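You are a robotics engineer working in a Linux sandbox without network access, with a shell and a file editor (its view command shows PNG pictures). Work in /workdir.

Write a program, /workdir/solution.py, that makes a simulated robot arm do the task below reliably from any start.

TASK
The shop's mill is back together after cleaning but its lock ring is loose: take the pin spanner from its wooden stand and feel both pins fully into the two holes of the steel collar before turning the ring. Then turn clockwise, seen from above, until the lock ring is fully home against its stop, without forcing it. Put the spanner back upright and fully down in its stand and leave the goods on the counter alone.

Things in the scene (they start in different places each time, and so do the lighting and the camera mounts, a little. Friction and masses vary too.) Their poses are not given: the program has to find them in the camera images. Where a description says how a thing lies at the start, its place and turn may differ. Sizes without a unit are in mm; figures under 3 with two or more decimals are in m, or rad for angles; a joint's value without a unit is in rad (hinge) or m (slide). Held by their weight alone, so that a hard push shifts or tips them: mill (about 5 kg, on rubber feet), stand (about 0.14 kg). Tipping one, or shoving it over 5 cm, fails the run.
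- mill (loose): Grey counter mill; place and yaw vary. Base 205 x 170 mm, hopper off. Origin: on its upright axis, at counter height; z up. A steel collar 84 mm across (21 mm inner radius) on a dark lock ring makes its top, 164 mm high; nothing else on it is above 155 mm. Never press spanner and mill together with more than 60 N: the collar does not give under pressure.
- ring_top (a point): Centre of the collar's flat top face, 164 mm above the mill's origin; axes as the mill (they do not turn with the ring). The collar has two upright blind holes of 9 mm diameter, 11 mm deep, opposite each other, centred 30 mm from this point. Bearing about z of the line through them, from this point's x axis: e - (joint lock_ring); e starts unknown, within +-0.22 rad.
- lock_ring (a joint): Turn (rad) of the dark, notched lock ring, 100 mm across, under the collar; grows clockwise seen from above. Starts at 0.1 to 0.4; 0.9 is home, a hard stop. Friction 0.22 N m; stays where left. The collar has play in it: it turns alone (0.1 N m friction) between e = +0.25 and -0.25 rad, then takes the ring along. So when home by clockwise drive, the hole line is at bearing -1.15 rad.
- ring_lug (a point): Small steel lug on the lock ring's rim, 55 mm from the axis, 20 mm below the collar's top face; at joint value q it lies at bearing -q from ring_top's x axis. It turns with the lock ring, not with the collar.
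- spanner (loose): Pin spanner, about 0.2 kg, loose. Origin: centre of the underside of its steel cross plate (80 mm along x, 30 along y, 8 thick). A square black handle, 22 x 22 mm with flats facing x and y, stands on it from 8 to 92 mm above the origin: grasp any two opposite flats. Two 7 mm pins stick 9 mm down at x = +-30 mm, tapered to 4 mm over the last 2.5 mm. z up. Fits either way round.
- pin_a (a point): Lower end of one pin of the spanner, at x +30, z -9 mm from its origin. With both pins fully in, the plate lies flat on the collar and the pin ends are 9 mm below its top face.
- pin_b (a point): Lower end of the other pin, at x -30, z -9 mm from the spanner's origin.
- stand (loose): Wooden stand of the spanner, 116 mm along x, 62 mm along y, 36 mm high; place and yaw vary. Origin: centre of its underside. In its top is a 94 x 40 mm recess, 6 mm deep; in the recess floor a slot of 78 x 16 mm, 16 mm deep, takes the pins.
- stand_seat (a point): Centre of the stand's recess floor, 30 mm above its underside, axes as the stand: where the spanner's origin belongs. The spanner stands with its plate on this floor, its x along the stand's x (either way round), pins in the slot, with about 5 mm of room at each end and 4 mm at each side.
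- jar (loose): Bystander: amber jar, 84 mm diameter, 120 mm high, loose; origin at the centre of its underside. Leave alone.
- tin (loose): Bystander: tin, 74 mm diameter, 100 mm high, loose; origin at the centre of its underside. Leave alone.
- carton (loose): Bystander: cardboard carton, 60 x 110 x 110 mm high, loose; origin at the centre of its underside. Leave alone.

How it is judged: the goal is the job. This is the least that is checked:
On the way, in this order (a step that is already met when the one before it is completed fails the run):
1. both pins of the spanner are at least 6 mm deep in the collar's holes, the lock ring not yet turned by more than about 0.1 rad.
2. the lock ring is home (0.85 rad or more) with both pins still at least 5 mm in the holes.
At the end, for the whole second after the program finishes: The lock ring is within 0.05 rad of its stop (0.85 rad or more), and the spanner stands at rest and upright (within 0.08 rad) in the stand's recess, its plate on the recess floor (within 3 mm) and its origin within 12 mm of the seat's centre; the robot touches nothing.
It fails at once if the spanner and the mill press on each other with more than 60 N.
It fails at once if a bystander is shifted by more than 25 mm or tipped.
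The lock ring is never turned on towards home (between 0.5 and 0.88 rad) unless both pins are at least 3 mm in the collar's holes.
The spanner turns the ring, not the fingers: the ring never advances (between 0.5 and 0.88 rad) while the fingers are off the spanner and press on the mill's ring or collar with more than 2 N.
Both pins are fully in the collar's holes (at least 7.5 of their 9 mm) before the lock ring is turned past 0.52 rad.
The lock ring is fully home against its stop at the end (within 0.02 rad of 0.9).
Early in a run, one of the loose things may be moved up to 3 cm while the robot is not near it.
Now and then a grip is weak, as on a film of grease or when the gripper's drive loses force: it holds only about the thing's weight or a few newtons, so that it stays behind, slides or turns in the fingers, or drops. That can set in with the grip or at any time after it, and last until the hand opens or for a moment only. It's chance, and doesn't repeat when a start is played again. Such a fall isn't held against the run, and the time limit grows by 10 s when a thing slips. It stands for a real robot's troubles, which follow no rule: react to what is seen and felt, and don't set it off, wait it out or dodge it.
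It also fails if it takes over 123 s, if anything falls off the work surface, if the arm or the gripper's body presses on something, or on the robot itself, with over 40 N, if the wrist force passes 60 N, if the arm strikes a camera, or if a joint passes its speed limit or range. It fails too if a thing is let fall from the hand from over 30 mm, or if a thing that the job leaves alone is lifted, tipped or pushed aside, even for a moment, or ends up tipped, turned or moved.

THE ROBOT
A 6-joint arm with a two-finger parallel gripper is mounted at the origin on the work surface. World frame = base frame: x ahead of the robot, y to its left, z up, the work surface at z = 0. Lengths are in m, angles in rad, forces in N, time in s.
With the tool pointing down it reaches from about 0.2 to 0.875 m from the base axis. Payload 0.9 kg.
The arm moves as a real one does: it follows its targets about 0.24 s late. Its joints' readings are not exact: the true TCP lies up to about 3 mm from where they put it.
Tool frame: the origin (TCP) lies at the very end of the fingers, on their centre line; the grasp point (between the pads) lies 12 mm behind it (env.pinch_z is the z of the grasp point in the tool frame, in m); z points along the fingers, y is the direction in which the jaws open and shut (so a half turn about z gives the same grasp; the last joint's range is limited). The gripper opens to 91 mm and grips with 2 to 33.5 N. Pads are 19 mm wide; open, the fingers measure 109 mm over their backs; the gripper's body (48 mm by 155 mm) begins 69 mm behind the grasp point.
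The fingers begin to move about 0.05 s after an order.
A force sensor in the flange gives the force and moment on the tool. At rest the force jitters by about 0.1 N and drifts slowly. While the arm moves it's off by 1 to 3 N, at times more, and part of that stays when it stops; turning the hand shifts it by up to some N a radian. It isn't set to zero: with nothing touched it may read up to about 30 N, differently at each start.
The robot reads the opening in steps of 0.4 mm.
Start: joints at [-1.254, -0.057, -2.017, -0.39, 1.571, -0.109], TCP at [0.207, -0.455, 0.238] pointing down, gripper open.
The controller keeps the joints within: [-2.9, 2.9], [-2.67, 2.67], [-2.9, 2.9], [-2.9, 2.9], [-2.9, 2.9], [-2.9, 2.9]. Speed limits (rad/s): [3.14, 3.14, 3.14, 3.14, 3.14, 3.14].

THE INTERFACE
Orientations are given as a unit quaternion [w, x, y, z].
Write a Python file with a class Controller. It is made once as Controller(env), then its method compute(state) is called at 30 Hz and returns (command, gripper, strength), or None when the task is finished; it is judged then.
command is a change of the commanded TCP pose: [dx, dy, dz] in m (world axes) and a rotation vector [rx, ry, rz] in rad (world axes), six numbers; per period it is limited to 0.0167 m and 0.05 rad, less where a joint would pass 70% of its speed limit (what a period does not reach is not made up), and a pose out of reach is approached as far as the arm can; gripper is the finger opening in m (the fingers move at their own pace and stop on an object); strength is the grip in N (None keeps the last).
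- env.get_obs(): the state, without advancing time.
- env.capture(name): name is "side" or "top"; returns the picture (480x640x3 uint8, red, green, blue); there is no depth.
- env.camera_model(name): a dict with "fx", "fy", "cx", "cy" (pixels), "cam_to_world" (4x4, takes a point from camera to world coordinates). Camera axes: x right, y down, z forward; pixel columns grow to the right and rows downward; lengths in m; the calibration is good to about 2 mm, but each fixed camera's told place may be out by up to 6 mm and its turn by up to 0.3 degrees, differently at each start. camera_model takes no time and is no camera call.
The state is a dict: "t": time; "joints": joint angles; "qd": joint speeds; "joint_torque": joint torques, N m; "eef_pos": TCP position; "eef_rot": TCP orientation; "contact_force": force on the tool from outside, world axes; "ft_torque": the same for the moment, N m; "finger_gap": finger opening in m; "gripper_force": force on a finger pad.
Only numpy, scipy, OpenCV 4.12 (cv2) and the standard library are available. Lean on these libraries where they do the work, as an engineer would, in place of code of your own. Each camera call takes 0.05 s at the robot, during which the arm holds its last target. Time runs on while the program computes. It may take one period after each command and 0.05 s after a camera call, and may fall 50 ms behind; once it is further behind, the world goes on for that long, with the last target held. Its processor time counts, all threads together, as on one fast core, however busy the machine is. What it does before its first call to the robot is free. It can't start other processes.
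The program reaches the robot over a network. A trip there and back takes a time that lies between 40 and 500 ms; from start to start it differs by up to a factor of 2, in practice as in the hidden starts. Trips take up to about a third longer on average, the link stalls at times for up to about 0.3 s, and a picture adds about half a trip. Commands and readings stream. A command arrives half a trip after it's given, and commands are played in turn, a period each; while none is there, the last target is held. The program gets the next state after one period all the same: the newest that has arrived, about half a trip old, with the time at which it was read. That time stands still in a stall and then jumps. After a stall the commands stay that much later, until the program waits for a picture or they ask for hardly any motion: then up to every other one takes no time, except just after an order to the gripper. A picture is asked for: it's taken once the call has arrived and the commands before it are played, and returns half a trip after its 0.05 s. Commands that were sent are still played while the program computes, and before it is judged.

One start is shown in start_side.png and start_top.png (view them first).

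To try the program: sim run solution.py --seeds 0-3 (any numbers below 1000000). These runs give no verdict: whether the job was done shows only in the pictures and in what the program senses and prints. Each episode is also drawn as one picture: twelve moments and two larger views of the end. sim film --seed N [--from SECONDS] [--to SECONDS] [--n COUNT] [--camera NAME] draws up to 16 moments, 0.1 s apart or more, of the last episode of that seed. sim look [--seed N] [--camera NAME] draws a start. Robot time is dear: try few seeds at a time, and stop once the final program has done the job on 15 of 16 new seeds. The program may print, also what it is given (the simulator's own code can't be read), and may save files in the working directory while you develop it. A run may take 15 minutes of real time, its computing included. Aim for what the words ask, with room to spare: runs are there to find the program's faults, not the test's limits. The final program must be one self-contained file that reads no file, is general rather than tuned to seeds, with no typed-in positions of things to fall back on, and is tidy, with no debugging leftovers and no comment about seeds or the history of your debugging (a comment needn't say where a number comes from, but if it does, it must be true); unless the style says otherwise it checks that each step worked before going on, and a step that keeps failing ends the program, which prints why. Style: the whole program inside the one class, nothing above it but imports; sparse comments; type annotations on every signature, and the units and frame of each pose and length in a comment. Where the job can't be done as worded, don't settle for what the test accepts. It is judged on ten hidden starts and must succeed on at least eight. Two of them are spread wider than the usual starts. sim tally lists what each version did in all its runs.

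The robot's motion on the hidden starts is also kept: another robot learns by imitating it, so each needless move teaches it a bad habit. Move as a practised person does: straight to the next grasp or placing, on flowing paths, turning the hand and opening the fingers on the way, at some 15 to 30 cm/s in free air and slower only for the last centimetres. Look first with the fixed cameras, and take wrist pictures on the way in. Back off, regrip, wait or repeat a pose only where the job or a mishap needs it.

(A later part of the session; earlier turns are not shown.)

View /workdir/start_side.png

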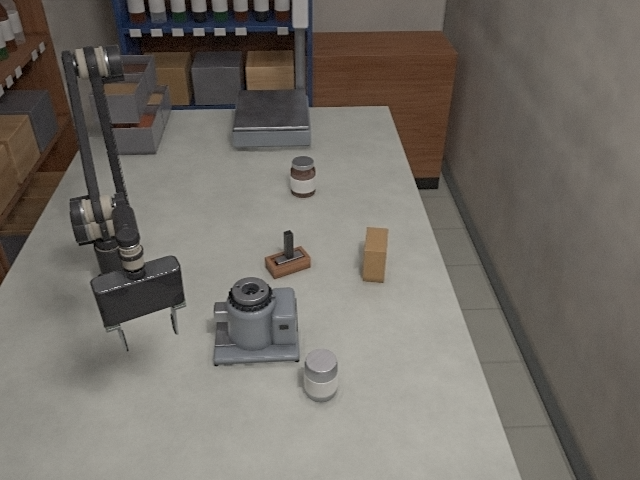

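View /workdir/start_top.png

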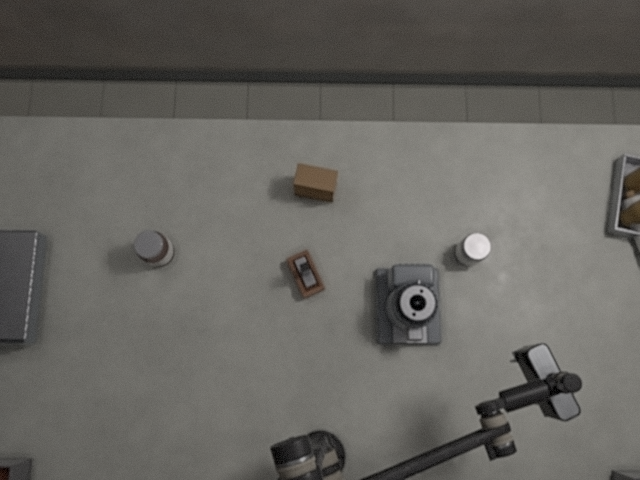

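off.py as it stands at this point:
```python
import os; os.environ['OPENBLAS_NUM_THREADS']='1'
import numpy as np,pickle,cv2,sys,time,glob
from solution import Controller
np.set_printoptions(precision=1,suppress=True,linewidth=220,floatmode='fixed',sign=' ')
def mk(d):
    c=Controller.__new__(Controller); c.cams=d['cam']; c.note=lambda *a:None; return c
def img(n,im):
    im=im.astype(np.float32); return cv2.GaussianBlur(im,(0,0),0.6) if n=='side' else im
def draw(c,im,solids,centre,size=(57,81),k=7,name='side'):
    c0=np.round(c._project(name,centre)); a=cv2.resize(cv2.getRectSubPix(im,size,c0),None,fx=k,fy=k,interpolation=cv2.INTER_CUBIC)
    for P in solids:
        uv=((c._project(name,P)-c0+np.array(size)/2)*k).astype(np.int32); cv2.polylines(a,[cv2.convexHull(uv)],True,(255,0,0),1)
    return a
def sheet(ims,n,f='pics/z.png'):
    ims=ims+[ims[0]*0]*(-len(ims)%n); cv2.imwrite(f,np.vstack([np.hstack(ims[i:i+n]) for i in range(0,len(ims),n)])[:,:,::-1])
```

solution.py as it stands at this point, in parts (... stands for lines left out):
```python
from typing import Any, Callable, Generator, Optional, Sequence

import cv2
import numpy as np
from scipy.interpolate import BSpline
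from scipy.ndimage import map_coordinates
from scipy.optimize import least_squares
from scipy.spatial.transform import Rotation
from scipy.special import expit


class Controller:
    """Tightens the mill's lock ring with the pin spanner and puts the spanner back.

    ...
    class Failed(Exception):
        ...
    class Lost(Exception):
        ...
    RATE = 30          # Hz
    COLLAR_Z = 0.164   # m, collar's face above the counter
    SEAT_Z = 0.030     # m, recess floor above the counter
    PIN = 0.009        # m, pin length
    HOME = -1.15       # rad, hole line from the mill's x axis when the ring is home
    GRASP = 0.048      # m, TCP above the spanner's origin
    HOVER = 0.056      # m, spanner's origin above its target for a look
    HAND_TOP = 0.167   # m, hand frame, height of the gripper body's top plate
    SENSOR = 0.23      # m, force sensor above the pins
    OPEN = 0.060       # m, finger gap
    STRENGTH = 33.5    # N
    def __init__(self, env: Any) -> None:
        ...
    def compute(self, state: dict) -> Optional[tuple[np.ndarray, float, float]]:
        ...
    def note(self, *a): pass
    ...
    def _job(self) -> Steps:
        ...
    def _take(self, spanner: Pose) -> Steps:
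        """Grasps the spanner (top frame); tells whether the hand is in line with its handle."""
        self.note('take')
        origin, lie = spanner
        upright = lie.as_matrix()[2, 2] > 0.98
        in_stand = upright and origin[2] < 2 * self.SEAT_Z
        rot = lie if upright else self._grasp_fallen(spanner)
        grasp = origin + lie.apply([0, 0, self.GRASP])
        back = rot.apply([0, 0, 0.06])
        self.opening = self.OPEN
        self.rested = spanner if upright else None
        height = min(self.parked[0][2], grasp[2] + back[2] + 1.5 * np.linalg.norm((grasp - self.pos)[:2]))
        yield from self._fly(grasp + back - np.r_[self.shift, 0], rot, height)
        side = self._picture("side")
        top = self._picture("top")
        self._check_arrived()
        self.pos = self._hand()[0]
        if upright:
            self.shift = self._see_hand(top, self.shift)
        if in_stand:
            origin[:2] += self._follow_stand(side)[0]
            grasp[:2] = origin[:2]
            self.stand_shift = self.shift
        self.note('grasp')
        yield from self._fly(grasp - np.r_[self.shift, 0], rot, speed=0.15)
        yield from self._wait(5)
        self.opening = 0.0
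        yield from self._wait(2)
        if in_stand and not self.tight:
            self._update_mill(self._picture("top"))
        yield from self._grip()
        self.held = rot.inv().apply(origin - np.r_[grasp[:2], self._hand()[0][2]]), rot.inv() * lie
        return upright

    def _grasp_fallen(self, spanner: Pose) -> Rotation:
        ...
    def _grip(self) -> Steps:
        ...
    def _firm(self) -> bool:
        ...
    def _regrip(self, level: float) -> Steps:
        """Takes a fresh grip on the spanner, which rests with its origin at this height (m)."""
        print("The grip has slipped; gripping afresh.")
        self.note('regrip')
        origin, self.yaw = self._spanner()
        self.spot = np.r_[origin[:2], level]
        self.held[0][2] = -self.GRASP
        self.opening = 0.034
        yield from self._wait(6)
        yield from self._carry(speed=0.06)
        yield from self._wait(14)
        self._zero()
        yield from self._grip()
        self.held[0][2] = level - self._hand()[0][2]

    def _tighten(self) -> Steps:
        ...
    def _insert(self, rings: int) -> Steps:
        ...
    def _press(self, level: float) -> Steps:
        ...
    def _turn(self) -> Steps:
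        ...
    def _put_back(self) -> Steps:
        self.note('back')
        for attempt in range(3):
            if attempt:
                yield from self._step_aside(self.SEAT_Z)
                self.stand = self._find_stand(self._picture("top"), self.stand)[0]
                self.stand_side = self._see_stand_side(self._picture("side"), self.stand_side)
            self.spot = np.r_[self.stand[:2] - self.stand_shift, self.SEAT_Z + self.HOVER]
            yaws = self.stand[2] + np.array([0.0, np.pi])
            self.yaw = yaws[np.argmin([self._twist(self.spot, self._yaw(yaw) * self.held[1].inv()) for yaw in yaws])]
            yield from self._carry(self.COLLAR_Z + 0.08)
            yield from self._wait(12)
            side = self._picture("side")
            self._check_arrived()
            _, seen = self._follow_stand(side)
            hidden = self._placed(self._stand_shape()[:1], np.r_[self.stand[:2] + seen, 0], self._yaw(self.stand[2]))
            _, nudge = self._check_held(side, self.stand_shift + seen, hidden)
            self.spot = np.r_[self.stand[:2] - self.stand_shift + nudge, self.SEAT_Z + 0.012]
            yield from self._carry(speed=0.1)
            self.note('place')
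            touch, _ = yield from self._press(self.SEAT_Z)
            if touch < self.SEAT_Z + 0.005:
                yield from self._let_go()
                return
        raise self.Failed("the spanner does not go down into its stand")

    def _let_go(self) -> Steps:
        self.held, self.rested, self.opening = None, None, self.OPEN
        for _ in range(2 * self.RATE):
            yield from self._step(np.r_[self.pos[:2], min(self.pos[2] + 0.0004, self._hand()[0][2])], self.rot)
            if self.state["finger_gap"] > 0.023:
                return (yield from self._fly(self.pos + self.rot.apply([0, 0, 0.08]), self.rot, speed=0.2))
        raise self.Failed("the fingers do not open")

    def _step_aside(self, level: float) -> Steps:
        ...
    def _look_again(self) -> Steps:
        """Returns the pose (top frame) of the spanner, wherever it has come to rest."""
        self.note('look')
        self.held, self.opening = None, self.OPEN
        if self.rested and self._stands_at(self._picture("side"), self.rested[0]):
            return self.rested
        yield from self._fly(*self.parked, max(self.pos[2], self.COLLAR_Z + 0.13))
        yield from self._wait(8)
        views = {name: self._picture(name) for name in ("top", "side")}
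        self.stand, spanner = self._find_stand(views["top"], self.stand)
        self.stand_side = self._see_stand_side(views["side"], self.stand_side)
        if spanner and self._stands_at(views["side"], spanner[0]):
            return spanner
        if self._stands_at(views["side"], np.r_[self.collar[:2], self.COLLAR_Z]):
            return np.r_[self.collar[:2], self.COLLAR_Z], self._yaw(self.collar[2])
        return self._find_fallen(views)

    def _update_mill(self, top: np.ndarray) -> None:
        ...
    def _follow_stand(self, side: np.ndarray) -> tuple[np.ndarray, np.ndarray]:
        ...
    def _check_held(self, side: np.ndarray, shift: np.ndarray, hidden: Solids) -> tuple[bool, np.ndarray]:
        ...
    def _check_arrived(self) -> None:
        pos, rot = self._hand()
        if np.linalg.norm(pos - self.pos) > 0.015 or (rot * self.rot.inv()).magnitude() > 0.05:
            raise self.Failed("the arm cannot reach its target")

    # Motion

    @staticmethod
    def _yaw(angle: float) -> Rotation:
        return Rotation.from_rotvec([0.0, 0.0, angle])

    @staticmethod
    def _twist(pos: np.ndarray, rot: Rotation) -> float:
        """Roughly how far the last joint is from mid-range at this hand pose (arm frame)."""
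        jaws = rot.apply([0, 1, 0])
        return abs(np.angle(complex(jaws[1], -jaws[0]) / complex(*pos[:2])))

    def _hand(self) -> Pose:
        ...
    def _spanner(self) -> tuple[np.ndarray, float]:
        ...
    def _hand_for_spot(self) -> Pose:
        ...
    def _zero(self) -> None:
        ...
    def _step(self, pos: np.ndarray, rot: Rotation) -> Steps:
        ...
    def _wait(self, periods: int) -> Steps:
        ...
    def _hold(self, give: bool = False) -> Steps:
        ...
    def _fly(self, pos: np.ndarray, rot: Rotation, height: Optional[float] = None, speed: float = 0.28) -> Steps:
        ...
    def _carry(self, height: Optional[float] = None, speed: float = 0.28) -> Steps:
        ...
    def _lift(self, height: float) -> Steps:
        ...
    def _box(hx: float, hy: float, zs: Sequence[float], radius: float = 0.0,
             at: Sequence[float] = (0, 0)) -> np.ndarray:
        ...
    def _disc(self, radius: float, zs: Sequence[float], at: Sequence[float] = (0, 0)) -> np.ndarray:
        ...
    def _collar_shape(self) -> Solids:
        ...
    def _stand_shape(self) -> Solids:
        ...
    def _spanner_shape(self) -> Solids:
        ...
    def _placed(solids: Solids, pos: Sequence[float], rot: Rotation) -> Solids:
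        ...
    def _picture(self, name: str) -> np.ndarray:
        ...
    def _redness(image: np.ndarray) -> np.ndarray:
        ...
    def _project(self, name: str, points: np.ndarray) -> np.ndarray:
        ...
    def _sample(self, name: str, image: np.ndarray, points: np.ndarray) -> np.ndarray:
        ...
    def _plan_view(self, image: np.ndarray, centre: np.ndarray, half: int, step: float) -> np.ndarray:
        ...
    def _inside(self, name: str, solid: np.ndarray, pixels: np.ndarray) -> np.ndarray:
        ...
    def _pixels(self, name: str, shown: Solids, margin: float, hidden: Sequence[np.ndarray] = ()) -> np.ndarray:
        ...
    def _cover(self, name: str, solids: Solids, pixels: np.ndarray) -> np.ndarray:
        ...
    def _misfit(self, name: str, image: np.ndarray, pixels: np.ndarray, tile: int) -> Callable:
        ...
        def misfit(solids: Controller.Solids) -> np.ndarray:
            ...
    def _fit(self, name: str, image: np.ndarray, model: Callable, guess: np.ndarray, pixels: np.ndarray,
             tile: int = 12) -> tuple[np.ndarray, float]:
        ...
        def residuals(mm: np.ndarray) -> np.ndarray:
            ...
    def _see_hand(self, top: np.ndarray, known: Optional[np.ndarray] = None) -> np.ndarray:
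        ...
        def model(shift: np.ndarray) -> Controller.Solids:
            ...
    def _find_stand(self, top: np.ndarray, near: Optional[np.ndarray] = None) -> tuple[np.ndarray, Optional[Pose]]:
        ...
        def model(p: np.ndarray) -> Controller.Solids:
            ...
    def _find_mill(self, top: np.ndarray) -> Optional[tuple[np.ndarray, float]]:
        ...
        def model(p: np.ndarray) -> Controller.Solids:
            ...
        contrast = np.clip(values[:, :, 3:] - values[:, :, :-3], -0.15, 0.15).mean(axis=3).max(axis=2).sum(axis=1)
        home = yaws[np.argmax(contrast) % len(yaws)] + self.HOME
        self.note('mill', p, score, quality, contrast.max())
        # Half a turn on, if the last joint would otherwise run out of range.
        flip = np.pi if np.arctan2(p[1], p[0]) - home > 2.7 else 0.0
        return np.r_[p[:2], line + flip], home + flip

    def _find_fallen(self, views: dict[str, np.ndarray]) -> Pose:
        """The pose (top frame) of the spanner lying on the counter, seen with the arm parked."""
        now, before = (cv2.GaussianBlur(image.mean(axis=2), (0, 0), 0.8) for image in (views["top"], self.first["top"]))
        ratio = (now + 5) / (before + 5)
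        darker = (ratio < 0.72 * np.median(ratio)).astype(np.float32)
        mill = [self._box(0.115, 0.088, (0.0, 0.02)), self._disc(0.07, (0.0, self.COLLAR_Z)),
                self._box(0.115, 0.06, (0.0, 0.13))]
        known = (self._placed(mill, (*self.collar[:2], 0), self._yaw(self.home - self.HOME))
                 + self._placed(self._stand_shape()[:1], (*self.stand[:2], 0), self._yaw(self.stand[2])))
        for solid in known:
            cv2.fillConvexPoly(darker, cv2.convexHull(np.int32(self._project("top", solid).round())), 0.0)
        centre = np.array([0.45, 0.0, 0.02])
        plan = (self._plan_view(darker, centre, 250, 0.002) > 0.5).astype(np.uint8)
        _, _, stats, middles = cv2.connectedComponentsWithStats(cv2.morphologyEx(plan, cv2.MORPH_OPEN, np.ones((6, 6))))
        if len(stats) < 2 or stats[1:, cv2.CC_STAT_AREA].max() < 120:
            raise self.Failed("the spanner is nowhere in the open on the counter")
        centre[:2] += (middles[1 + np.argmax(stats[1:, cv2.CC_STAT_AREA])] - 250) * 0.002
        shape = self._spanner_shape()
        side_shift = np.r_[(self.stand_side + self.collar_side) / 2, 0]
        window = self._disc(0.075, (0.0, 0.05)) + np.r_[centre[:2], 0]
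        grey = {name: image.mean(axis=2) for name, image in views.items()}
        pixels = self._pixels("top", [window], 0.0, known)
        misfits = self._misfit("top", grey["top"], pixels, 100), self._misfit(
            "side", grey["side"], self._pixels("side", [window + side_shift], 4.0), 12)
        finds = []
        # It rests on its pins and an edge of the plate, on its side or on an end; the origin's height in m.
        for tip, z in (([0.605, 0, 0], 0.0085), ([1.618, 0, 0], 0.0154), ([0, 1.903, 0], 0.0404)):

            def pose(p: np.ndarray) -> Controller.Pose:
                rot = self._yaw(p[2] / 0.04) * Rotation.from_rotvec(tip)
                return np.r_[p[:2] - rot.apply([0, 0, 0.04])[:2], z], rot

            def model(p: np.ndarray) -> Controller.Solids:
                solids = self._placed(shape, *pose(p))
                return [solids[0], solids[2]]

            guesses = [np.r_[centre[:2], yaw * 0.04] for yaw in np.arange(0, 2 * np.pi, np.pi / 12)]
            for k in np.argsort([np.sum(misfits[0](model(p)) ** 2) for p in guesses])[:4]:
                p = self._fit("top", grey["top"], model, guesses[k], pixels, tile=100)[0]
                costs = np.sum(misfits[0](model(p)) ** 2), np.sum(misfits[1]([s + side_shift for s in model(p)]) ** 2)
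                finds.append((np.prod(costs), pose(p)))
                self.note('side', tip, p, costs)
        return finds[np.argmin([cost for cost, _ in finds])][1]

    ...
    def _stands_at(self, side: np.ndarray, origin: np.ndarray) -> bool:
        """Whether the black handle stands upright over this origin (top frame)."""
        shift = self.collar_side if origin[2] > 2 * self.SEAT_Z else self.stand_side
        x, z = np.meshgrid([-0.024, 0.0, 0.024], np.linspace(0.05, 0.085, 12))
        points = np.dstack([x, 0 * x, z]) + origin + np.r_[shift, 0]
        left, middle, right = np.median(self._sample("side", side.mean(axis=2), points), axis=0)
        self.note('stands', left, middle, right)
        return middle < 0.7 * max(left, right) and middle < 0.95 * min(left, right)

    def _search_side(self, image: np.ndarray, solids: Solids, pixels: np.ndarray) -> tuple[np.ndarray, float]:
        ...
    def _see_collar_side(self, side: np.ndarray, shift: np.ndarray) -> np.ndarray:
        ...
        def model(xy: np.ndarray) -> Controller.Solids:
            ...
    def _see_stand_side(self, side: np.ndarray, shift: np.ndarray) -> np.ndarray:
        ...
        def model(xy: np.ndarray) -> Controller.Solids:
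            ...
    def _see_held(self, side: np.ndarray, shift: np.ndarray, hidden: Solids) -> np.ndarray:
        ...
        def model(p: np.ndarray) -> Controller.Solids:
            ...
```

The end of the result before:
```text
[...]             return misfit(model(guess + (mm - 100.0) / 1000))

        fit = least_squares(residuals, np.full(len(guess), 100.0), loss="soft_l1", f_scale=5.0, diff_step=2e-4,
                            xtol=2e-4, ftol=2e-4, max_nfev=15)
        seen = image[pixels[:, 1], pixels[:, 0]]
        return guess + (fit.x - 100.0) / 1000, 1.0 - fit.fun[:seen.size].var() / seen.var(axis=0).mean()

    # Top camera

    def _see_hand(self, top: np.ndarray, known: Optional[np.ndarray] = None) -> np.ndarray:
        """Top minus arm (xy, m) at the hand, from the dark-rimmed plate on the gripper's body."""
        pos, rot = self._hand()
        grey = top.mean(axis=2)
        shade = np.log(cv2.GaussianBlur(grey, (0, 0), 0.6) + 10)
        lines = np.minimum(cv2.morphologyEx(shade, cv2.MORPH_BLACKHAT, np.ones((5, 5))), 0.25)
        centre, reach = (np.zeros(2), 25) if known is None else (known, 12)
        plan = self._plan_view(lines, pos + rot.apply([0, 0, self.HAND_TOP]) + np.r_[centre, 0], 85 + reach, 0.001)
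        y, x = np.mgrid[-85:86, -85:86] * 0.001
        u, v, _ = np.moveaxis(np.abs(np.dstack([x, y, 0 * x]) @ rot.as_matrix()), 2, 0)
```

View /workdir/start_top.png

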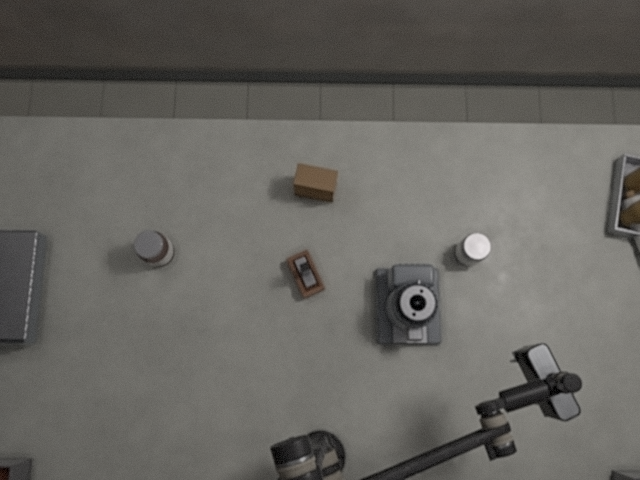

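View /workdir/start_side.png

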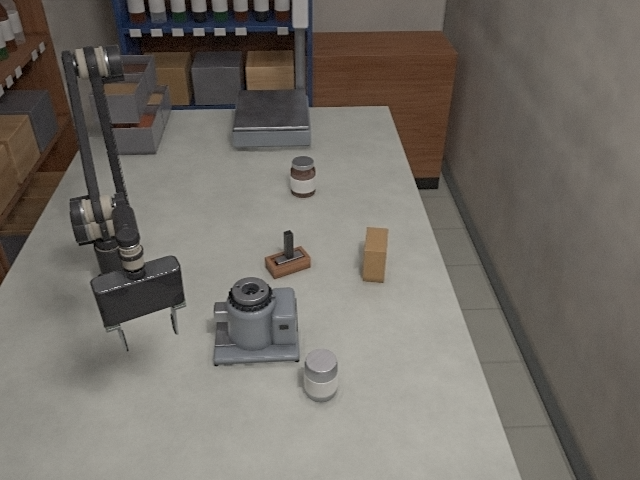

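```bash
cd /workdir && cat > t9.py <<'E'
from off import *
from scipy.ndimage import binary_fill_holes
ims=[];seen=set()
for f in sorted(glob.glob('data/r_*.pkl'),key=os.path.getmtime)[::-1]:
    d=pickle.load(open(f,'rb')); c=mk(d); P=d['pics']
    if len(P[-1])<5 or 'collar_side' not in P[-1][4]: continue
    v=P[-1][4]; key=tuple(np.round(v['stand'][:2],2))
    for k in('collar','stand','stand_side','collar_side','home'): setattr(c,k,v[k])
    N=[]; c.note=lambda *a:N.append(a[1:])
    s=[p for p in P if p[1]=='side']; st=np.r_[v['stand'][:2],.03]; co=np.r_[v['collar'][:2],.164]
    car=[p for p in s if p[0]=='carry']; back=[p for p in s if p[0]=='back']
    if not car or not back or key in seen: continue
    seen.add(key)
    c._stands_at(img('side',s[0][2]),st); c._stands_at(img('side',car[0][2]),st); c._stands_at(img('side',back[-1][2]),co)
    print(f[7:-4],*[ '%s %.2f'%(np.array(n),n[1]/min(n[0],n[2])) for n in N],sep='   ')
    top=P[0][2]; g=np.uint8(cv2.GaussianBlur(top,(0,0),1.0))
    e=cv2.Canny(g,20,45,L2gradient=True)
    m=binary_fill_holes(cv2.morphologyEx(e,cv2.MORPH_CLOSE,np.ones((9,9))))
    o=top.copy(); o[m,0]=200; ims.append(o[120:400,90:560])
sheet(ims[:12],3)
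E
python3 t9.py
```

```text
3935   [  95.2   45.4  170.1] 0.48   [ 220.2   11.4  172.2] 0.07   [ 136.6  136.1  131.1] 1.04
3936   [ 131.1   66.8  104.3] 0.64   [ 130.9  103.7  103.3] 1.00   [ 170.2  167.8  167.5] 1.00
3934   [ 152.0   63.7  143.4] 0.44   [ 165.8  164.2  159.6] 1.03   [ 127.0  158.8  156.5] 1.25
788   [ 160.5   57.4  159.8] 0.36   [ 162.8  162.4  160.5] 1.01   [ 162.3  165.2  163.2] 1.02
31892   [ 164.2   45.2  168.7] 0.28   [ 162.4  156.7  151.2] 1.04   [ 160.1  160.7  160.7] 1.00
31894   [ 130.3   37.2  121.5] 0.31   [ 132.6  130.0  126.9] 1.02   [ 142.5  137.9   97.7] 1.41
31895   [ 169.7   49.0  125.9] 0.39   [ 163.9  160.2  113.6] 1.41   [ 60.0  66.8  74.1] 1.11
27575   [ 132.0   39.9  133.7] 0.30   [ 111.7   98.3  111.0] 0.89   [ 145.5  146.2  145.5] 1.01
27572   [ 162.1   30.2  155.7] 0.19   [ 160.2  158.8  155.8] 1.02   [ 157.0  150.1   74.7] 2.01
26477   [ 154.2   37.2  149.9] 0.25   [ 153.8  152.0  146.2] 1.04   [  99.7  102.0  171.5] 1.02
26475   [ 137.0   44.4  135.1] 0.33   [ 132.5  133.6  133.7] 1.01   [ 137.9  137.6  135.7] 1.01
22016   [ 157.4   46.0  160.2] 0.29   [ 155.7  157.6  157.1] 1.01   [ 147.3  144.4  146.1] 0.99
20919   [  97.3   45.9  168.7] 0.47   [ 228.8   13.3  175.4] 0.08   [ 137.5  134.6  131.1] 1.03
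20922   [ 124.3   44.3  102.0] 0.43   [ 132.8  126.7  106.2] 1.19   [ 145.1  144.4  143.2] 1.01
20923   [ 153.7   44.9  155.8] 0.29   [ 154.3  154.3  155.6] 1.00   [ 152.9  151.1  153.5] 0.99
```

View /workdir/pics/z.png

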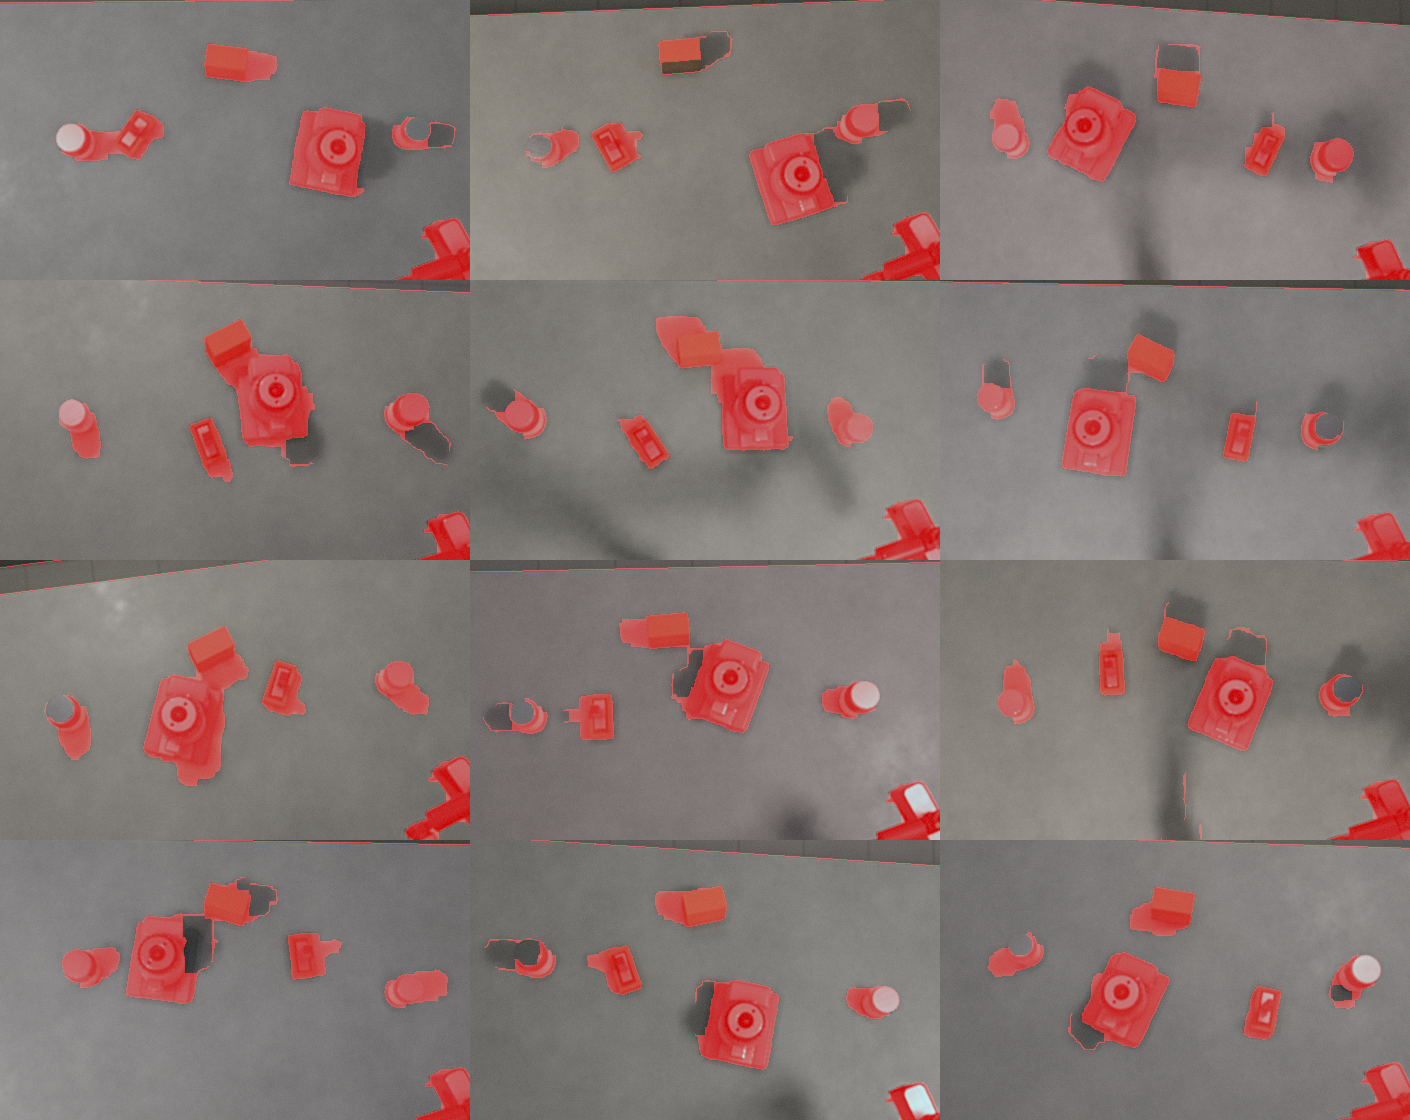

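```bash
cd /workdir && python3 - <<'E'
s=open('solution.py').read()
def rep(a,b):
    global s
    assert s.count(a)==1,(a,s.count(a)); s=s.replace(a,b)
rep('''        back = rot.apply([0, 0, 0.06])
        self.opening = self.OPEN
        self.rested = spanner if upright else None
''','''        if not upright and self._blocked(grasp, rot):
            raise self.Failed("the spanner lies too close to other things to be picked up safely")
        back = np.array([0.0, 0.0, 0.06])
        self.opening = self.OPEN
''')
rep('''        yield from self._grip()
        self.held = rot.inv()''','''        yield from self._grip()
        self.rested = spanner if upright else None
        self.held = rot.inv()''')
rep('''        self.held, self.opening = None, self.OPEN
        if self.rested and self._stands_at(self._picture("side"), self.rested[0]):
            return self.rested
''','''        last, self.rested, self.held, self.opening = self.rested, None, None, self.OPEN
        if last and np.linalg.norm((self._hand()[0] - last[0])[:2]) < 0.05:
            if self._stands_at(self._picture("side"), last[0]):
                return last
''')
rep("return middle < 0.7 * max(left, right) and middle < 0.95 * min(left, right)","return middle < 0.75 * min(left, right)")
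rep('''            yaws = self.stand[2] + np.array([0.0, np.pi])
            self.yaw = yaws[np.argmin([self._twist(self.spot, self._yaw(yaw) * self.held[1].inv()) for yaw in yaws])]
''','''            self.yaw = self._yaw_for_stand()
''')
rep('''    def _let_go(self)''','''    def _yaw_for_stand(self) -> float:
        """The way round that suits the last joint and keeps a leaning hand clear of other things."""
        options = []
        for yaw in (self.stand[2], self.stand[2] + np.pi):
            rot = self._yaw(yaw) * self.held[1].inv()
            pos = np.r_[self.stand[:2], self.SEAT_Z] - rot.apply(self.held[0])
            if rot.as_matrix()[2, 2] > 0.98 or not self._blocked(pos, rot):
                options.append((self._twist(pos, rot), yaw))
        return min(options, default=(0.0, self.stand[2]))[1]

    def _let_go(self)''')
rep('''        mill = [self._box(0.115, 0.088, (0.0, 0.02)), self._disc(0.07, (0.0, self.COLLAR_Z)),
                self._box(0.115, 0.06, (0.0, 0.13))]
        known = (self._placed(mill, (*self.collar[:2], 0), self._yaw(self.home - self.HOME))
                 + self._placed(self._stand_shape()[:1], (*self.stand[:2], 0), self._yaw(self.stand[2])))
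        for solid in known:
            cv2.fillConvexPoly(darker, cv2.convexHull(np.int32(self._project("top", solid).round())), 0.0)
''','''        known = self._mill_and_stand()
        darker[self._silhouette(known, 0)] = 0.0
''')
rep('''    def _find_fallen(self''','''    def _silhouette(self, solids: Solids, margin: int) -> np.ndarray:
        """Which pixels of the top picture lie within this margin (pixels) of the solids."""
        mask = np.zeros((480, 640), np.uint8)
        for solid in solids:
            cv2.fillConvexPoly(mask, cv2.convexHull(np.int32(self._project("top", solid).round())), 1)
        return cv2.dilate(mask, np.ones((2 * margin + 1,) * 2)) > 0

    def _blocked(self, pos: np.ndarray, rot: Rotation) -> bool:
        """Whether the open hand at this pose (top frame) would reach into the mill, the stand or the goods."""
        x, y, z = np.mgrid[-0.03:0.031:0.01, -0.08:0.081:0.01, 0.0:0.25:0.01].reshape(3, -1)
        points = rot.apply(np.column_stack([x, y, z])[(z > 0.075) | (abs(x) < 0.015) & (abs(y) < 0.045)]) + pos
        known = self._mill_and_stand()
        if any((Delaunay(solid).find_simplex(points) >= 0).any() for solid in known):
            return True
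        top = cv2.GaussianBlur(self.first["top"], (0, 0), 1.0)
        outlined = cv2.morphologyEx(cv2.Canny(np.uint8(top), 20, 45, L2gradient=True), cv2.MORPH_CLOSE, np.ones((9, 9)))
        counter = cv2.medianBlur(np.uint8(top), 101).astype(np.float32)
        goods = (top.mean(axis=2) > 1.1 * counter.mean(axis=2)) | (self._redness(top) > self._redness(counter) + 0.04)
        goods &= binary_fill_holes(outlined) & ~self._silhouette(known, 5)
        goods = cv2.dilate(cv2.morphologyEx(np.uint8(goods), cv2.MORPH_OPEN, np.ones((3, 3))), np.ones((13, 13)))
        self.goods=goods
        return self._sample("top", goods, points[points[:, 2] < 0.125] * (1, 1, 0) + (0, 0, 0.06)).any()

    def _find_fallen(self''')
rep('''    @staticmethod
    def _placed(''','''    def _mill_and_stand(self) -> Solids:
        """Rough hulls of both, top frame."""
        mill = [self._box(0.115, 0.088, (0.0, 0.02)), self._disc(0.07, (0.0, self.COLLAR_Z)),
                self._box(0.115, 0.06, (0.0, 0.13))]
        return (self._placed(mill, (*self.collar[:2], 0), self._yaw(self.home - self.HOME))
                + self._placed(self._stand_shape()[:1], (*self.stand[:2], 0), self._yaw(self.stand[2])))

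    @staticmethod
    def _placed(''')
rep("from scipy.ndimage import map_coordinates\n","from scipy.ndimage import binary_fill_holes, map_coordinates\n")
rep("from scipy.spatial.transform","from scipy.spatial import Delaunay\nfrom scipy.spatial.transform")
open('solution.py','w').write(s)
E
cat > t9.py <<'E'
from off import *
from scipy.spatial.transform import Rotation as R
ims=[];seen=set()
for f in sorted(glob.glob('data/r_*.pkl'),key=os.path.getmtime)[::-1]:
    d=pickle.load(open(f,'rb')); c=mk(d); P=d['pics']
    if len(P[-1])<5 or 'collar_side' not in P[-1][4]: continue
    v=P[-1][4]; key=tuple(np.round(v['stand'][:2],2))
    for k in('collar','stand','stand_side','collar_side','home'): setattr(c,k,v[k])
    if key in seen: continue
    seen.add(key)
    c.first={'top':img('top',P[0][2])}; t0=time.time()
    c._blocked(np.r_[.3,0,.015],R.identity()); t=time.time()-t0
    g=c.goods; o=P[0][2].copy(); o[g>0,0]=200
    res=[]
    for y in(0,np.pi):
        res.append(c._blocked(np.r_[v['stand'][:2],.078],c._yaw(v['stand'][2]+y)*R.from_rotvec([.8,0,0])*c._yaw(np.pi/2)))
    L=[k for k,p in enumerate(P) if p[0]=='look' and p[1]=='top']
    if L:
        i=L[0]; pose=c._find_fallen({'top':img('top',P[i][2]),'side':img('side',P[i+1][2])})
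        res.append(('fallen',c._blocked(pose[0]+pose[1].apply([0,0,.048]),c._grasp_fallen(pose))))
    print(f,round(t,2),res)
    ims.append(o[120:400,90:560])
sheet(ims[:15],3)
E
python3 t9.py
```

View /workdir/pics/z.png

```text
data/r_3935.pkl 0.1 [np.False_, np.True_, ('fallen', np.False_)]
data/r_3936.pkl 0.06 [np.False_, np.False_, ('fallen', np.True_)]
data/r_3934.pkl 0.05 [np.False_, np.False_, ('fallen', np.False_)]
data/r_788.pkl 0.07 [np.False_, np.False_]
data/r_31889.pkl 0.05 [np.False_, np.False_]
data/r_31892.pkl 0.05 [np.False_, np.False_]
data/r_31894.pkl 0.05 [np.False_, np.False_]
data/r_31895.pkl 0.07 [np.False_, np.False_]
data/r_27575.pkl 0.06 [np.False_, np.False_]
data/r_27572.pkl 0.05 [np.False_, np.False_]
Traceback (most recent call last):
  File "/workdir/t9.py", line 13, in <module>
    g=c.goods; o=P[0][2].copy(); o[g>0,0]=200
      ^^^^^^^
AttributeError: 'Controller' object has no attribute 'goods'
```

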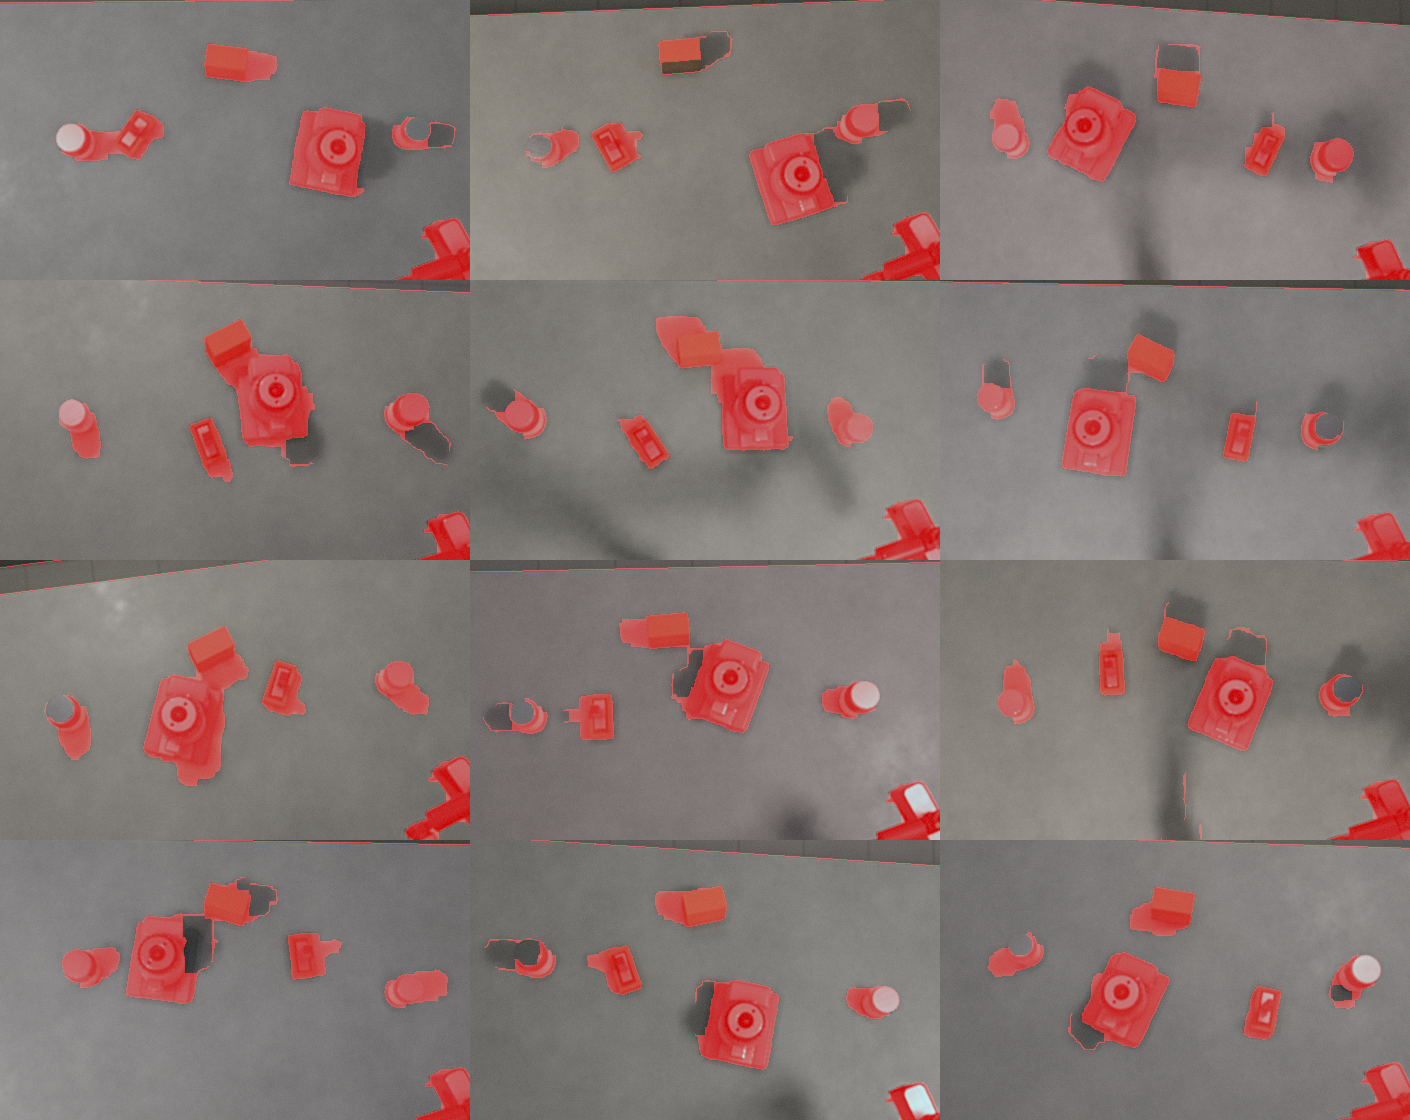

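```bash
cd /workdir && sed -i 's/np.r_\[.3,0,.015\]/np.r_[.1,0,.015]/' t9.py && sed -i "s/        res.append(('fallen'/        print(pose[0],pose[1].as_matrix()[:,2]*10,v['stand']*1e3,v['collar']*1e3); cv2.imwrite('pics\/f_%s.png'%f[7:-4],P[i][2][:,:,::-1]); res.append(('fallen'/" t9.py && python3 t9.py
```

View /workdir/pics/z.png

View /workdir/pics/f_3936.png

```text
[ 0.5  0.1  0.0] [-2.4 -9.7 -0.5] [ 537.3  264.4 -589.8] [  466.8  -285.7 -1393.7]
data/r_3935.pkl 0.07 [np.False_, np.True_, ('fallen', np.False_)]
[ 0.5  0.1  0.0] [ 4.5 -8.9 -0.5] [ 521.9  241.4  506.7] [ 427.3 -235.3 -933.7]
data/r_3936.pkl 0.09 [np.False_, np.False_, ('fallen', np.True_)]
[ 0.5 -0.1  0.0] [-0.7 10.0 -0.5] [ 511.1 -249.0 -410.7] [  536.6   217.2 -1543.8]
data/r_3934.pkl 0.09 [np.False_, np.False_, ('fallen', np.False_)]
data/r_788.pkl 0.09 [np.False_, np.False_]
data/r_31889.pkl 0.08 [np.False_, np.False_]
data/r_31892.pkl 0.08 [np.False_, np.False_]
data/r_31894.pkl 0.08 [np.False_, np.False_]
data/r_31895.pkl 0.08 [np.False_, np.False_]
data/r_27575.pkl 0.08 [np.False_, np.False_]
data/r_27572.pkl 0.08 [np.False_, np.False_]
data/r_26475.pkl 0.05 [np.False_, np.False_]
data/r_22016.pkl 0.05 [np.False_, np.False_]
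data/r_20919.pkl 0.05 [np.False_, np.False_]
data/r_20922.pkl 0.05 [np.False_, np.False_]
data/r_20923.pkl 0.08 [np.False_, np.False_]
```

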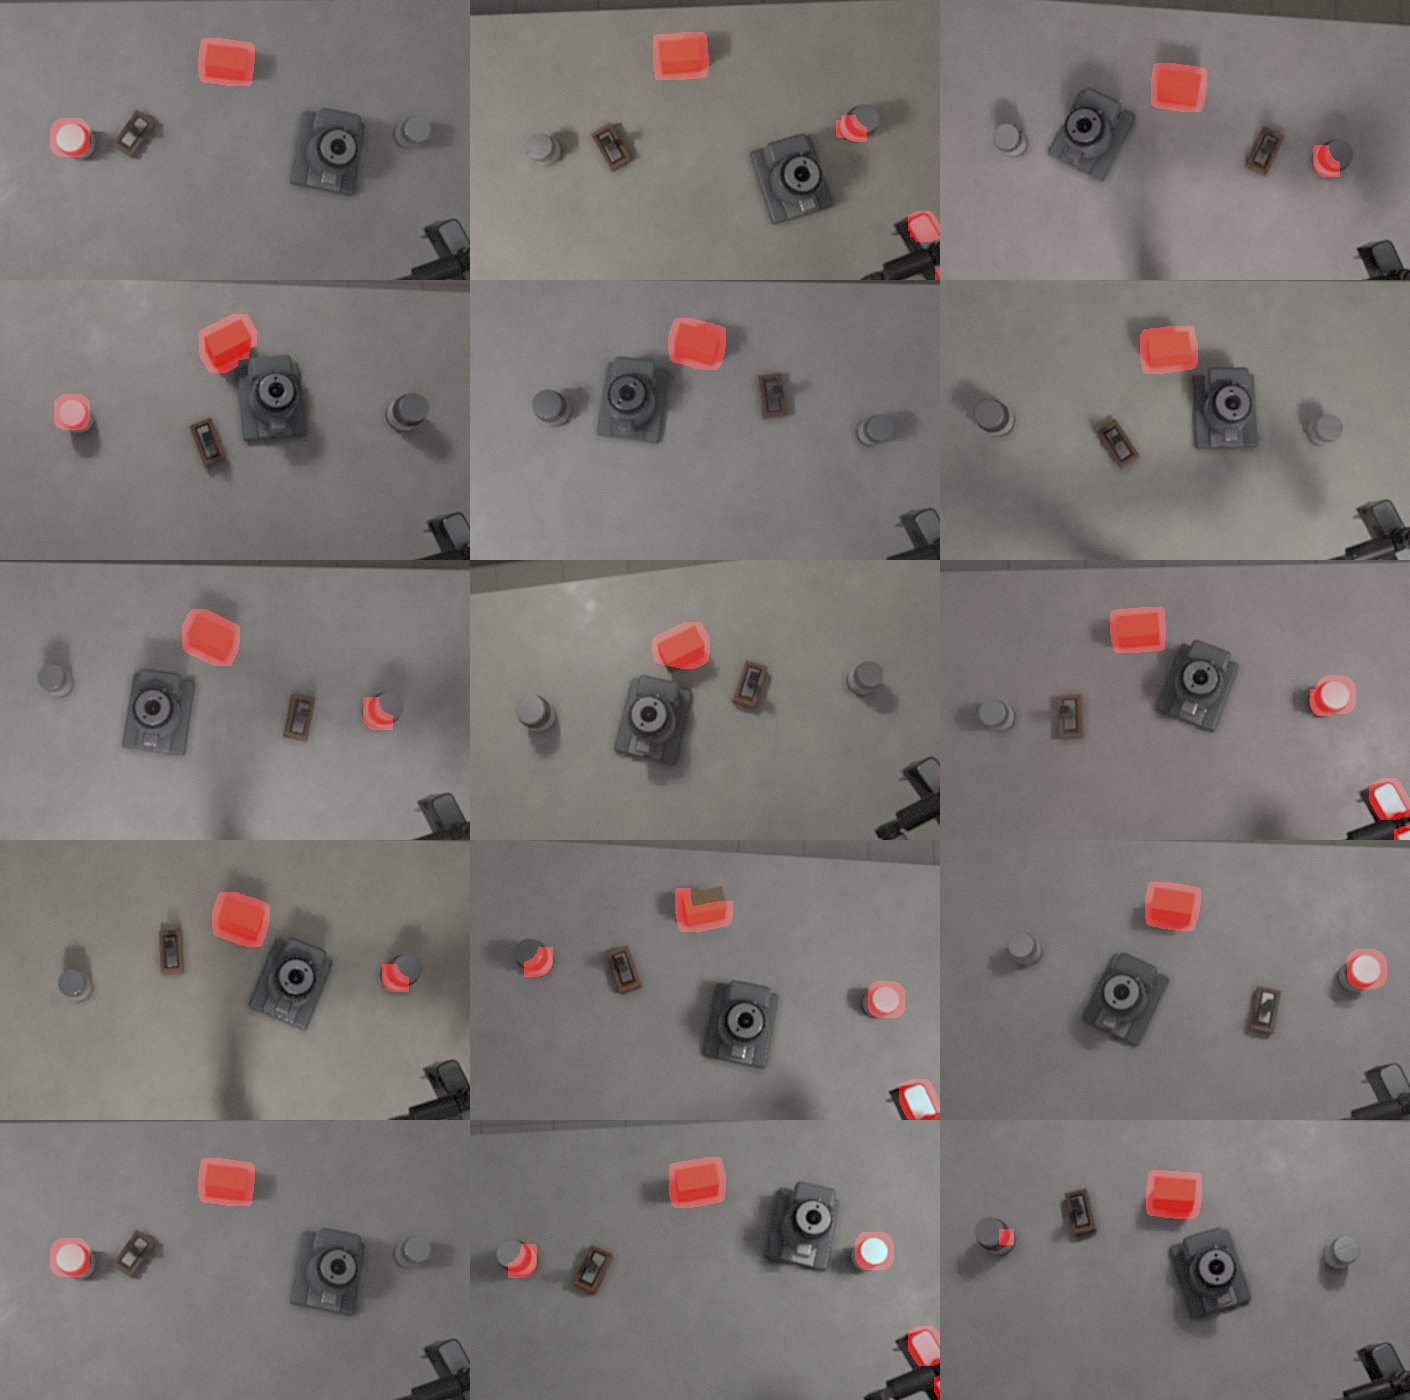

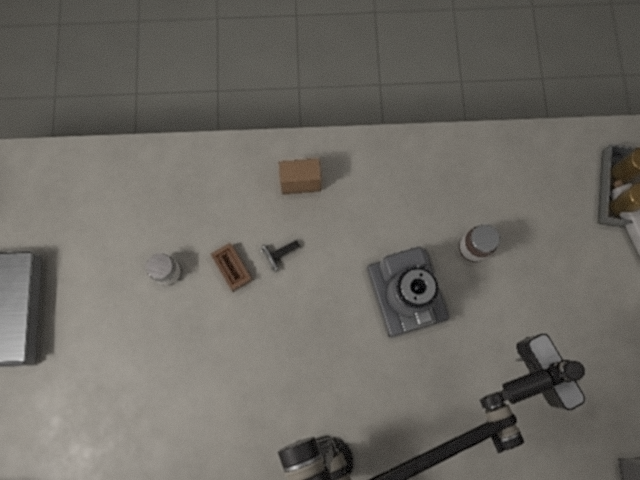

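```bash
cd /workdir && python3 - <<'E'
s=open('solution.py').read()
a=s.index('        top = cv2.GaussianBlur(self.first["top"], (0, 0), 1.0)'); b=s.index('    def _find_fallen(self')
s=s[:a]+'''        # The goods are what has a sharp outline and is no shadow.
        top = np.uint8(cv2.GaussianBlur(self.first["top"], (0, 0), 1.0))
        outlined = binary_fill_holes(binary_closing(cv2.Canny(top, 15, 35, L2gradient=True), np.ones((13, 13))))
        lit = top[..., 0] > 0.82 * cv2.medianBlur(top[..., 0], 101)
        goods = binary_opening(outlined & lit & ~self._silhouette(known, 5), np.ones((4, 4)))
        goods = cv2.dilate(np.uint8(goods), np.ones((7, 7)))
        self.goods=goods
        low = points[points[:, 2] < 0.125] * (1, 1, 0)
        return bool(np.any(self._sample("top", goods, low) & self._sample("top", goods, low + (0, 0, 0.07))))

'''+s[b:]
s=s.replace("import binary_fill_holes,","import binary_closing, binary_fill_holes, binary_opening,")
open('solution.py','w').write(s)
E
python3 t9.py
```

View /workdir/pics/z.png

```text
[ 0.5  0.1  0.0] [-2.4 -9.7 -0.5] [ 537.3  264.4 -589.8] [  466.8  -285.7 -1393.7]
data/r_3935.pkl 0.06 [False, False, ('fallen', False)]
[ 0.5  0.1  0.0] [ 4.5 -8.9 -0.5] [ 521.9  241.4  506.7] [ 427.3 -235.3 -933.7]
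data/r_3936.pkl 0.06 [False, False, ('fallen', False)]
[ 0.5 -0.1  0.0] [-0.7 10.0 -0.5] [ 511.1 -249.0 -410.7] [  536.6   217.2 -1543.8]
data/r_3934.pkl 0.06 [False, False, ('fallen', False)]
data/r_788.pkl 0.06 [False, False]
data/r_31889.pkl 0.06 [True, False]
data/r_31892.pkl 0.06 [False, False]
data/r_31894.pkl 0.05 [False, False]
data/r_31895.pkl 0.06 [False, False]
data/r_27575.pkl 0.06 [False, True]
data/r_27572.pkl 0.06 [False, False]
data/r_26475.pkl 0.06 [False, False]
data/r_22016.pkl 0.05 [False, False]
data/r_20919.pkl 0.06 [False, False]
data/r_20922.pkl 0.06 [False, True]
data/r_20923.pkl 0.06 [False, True]
```

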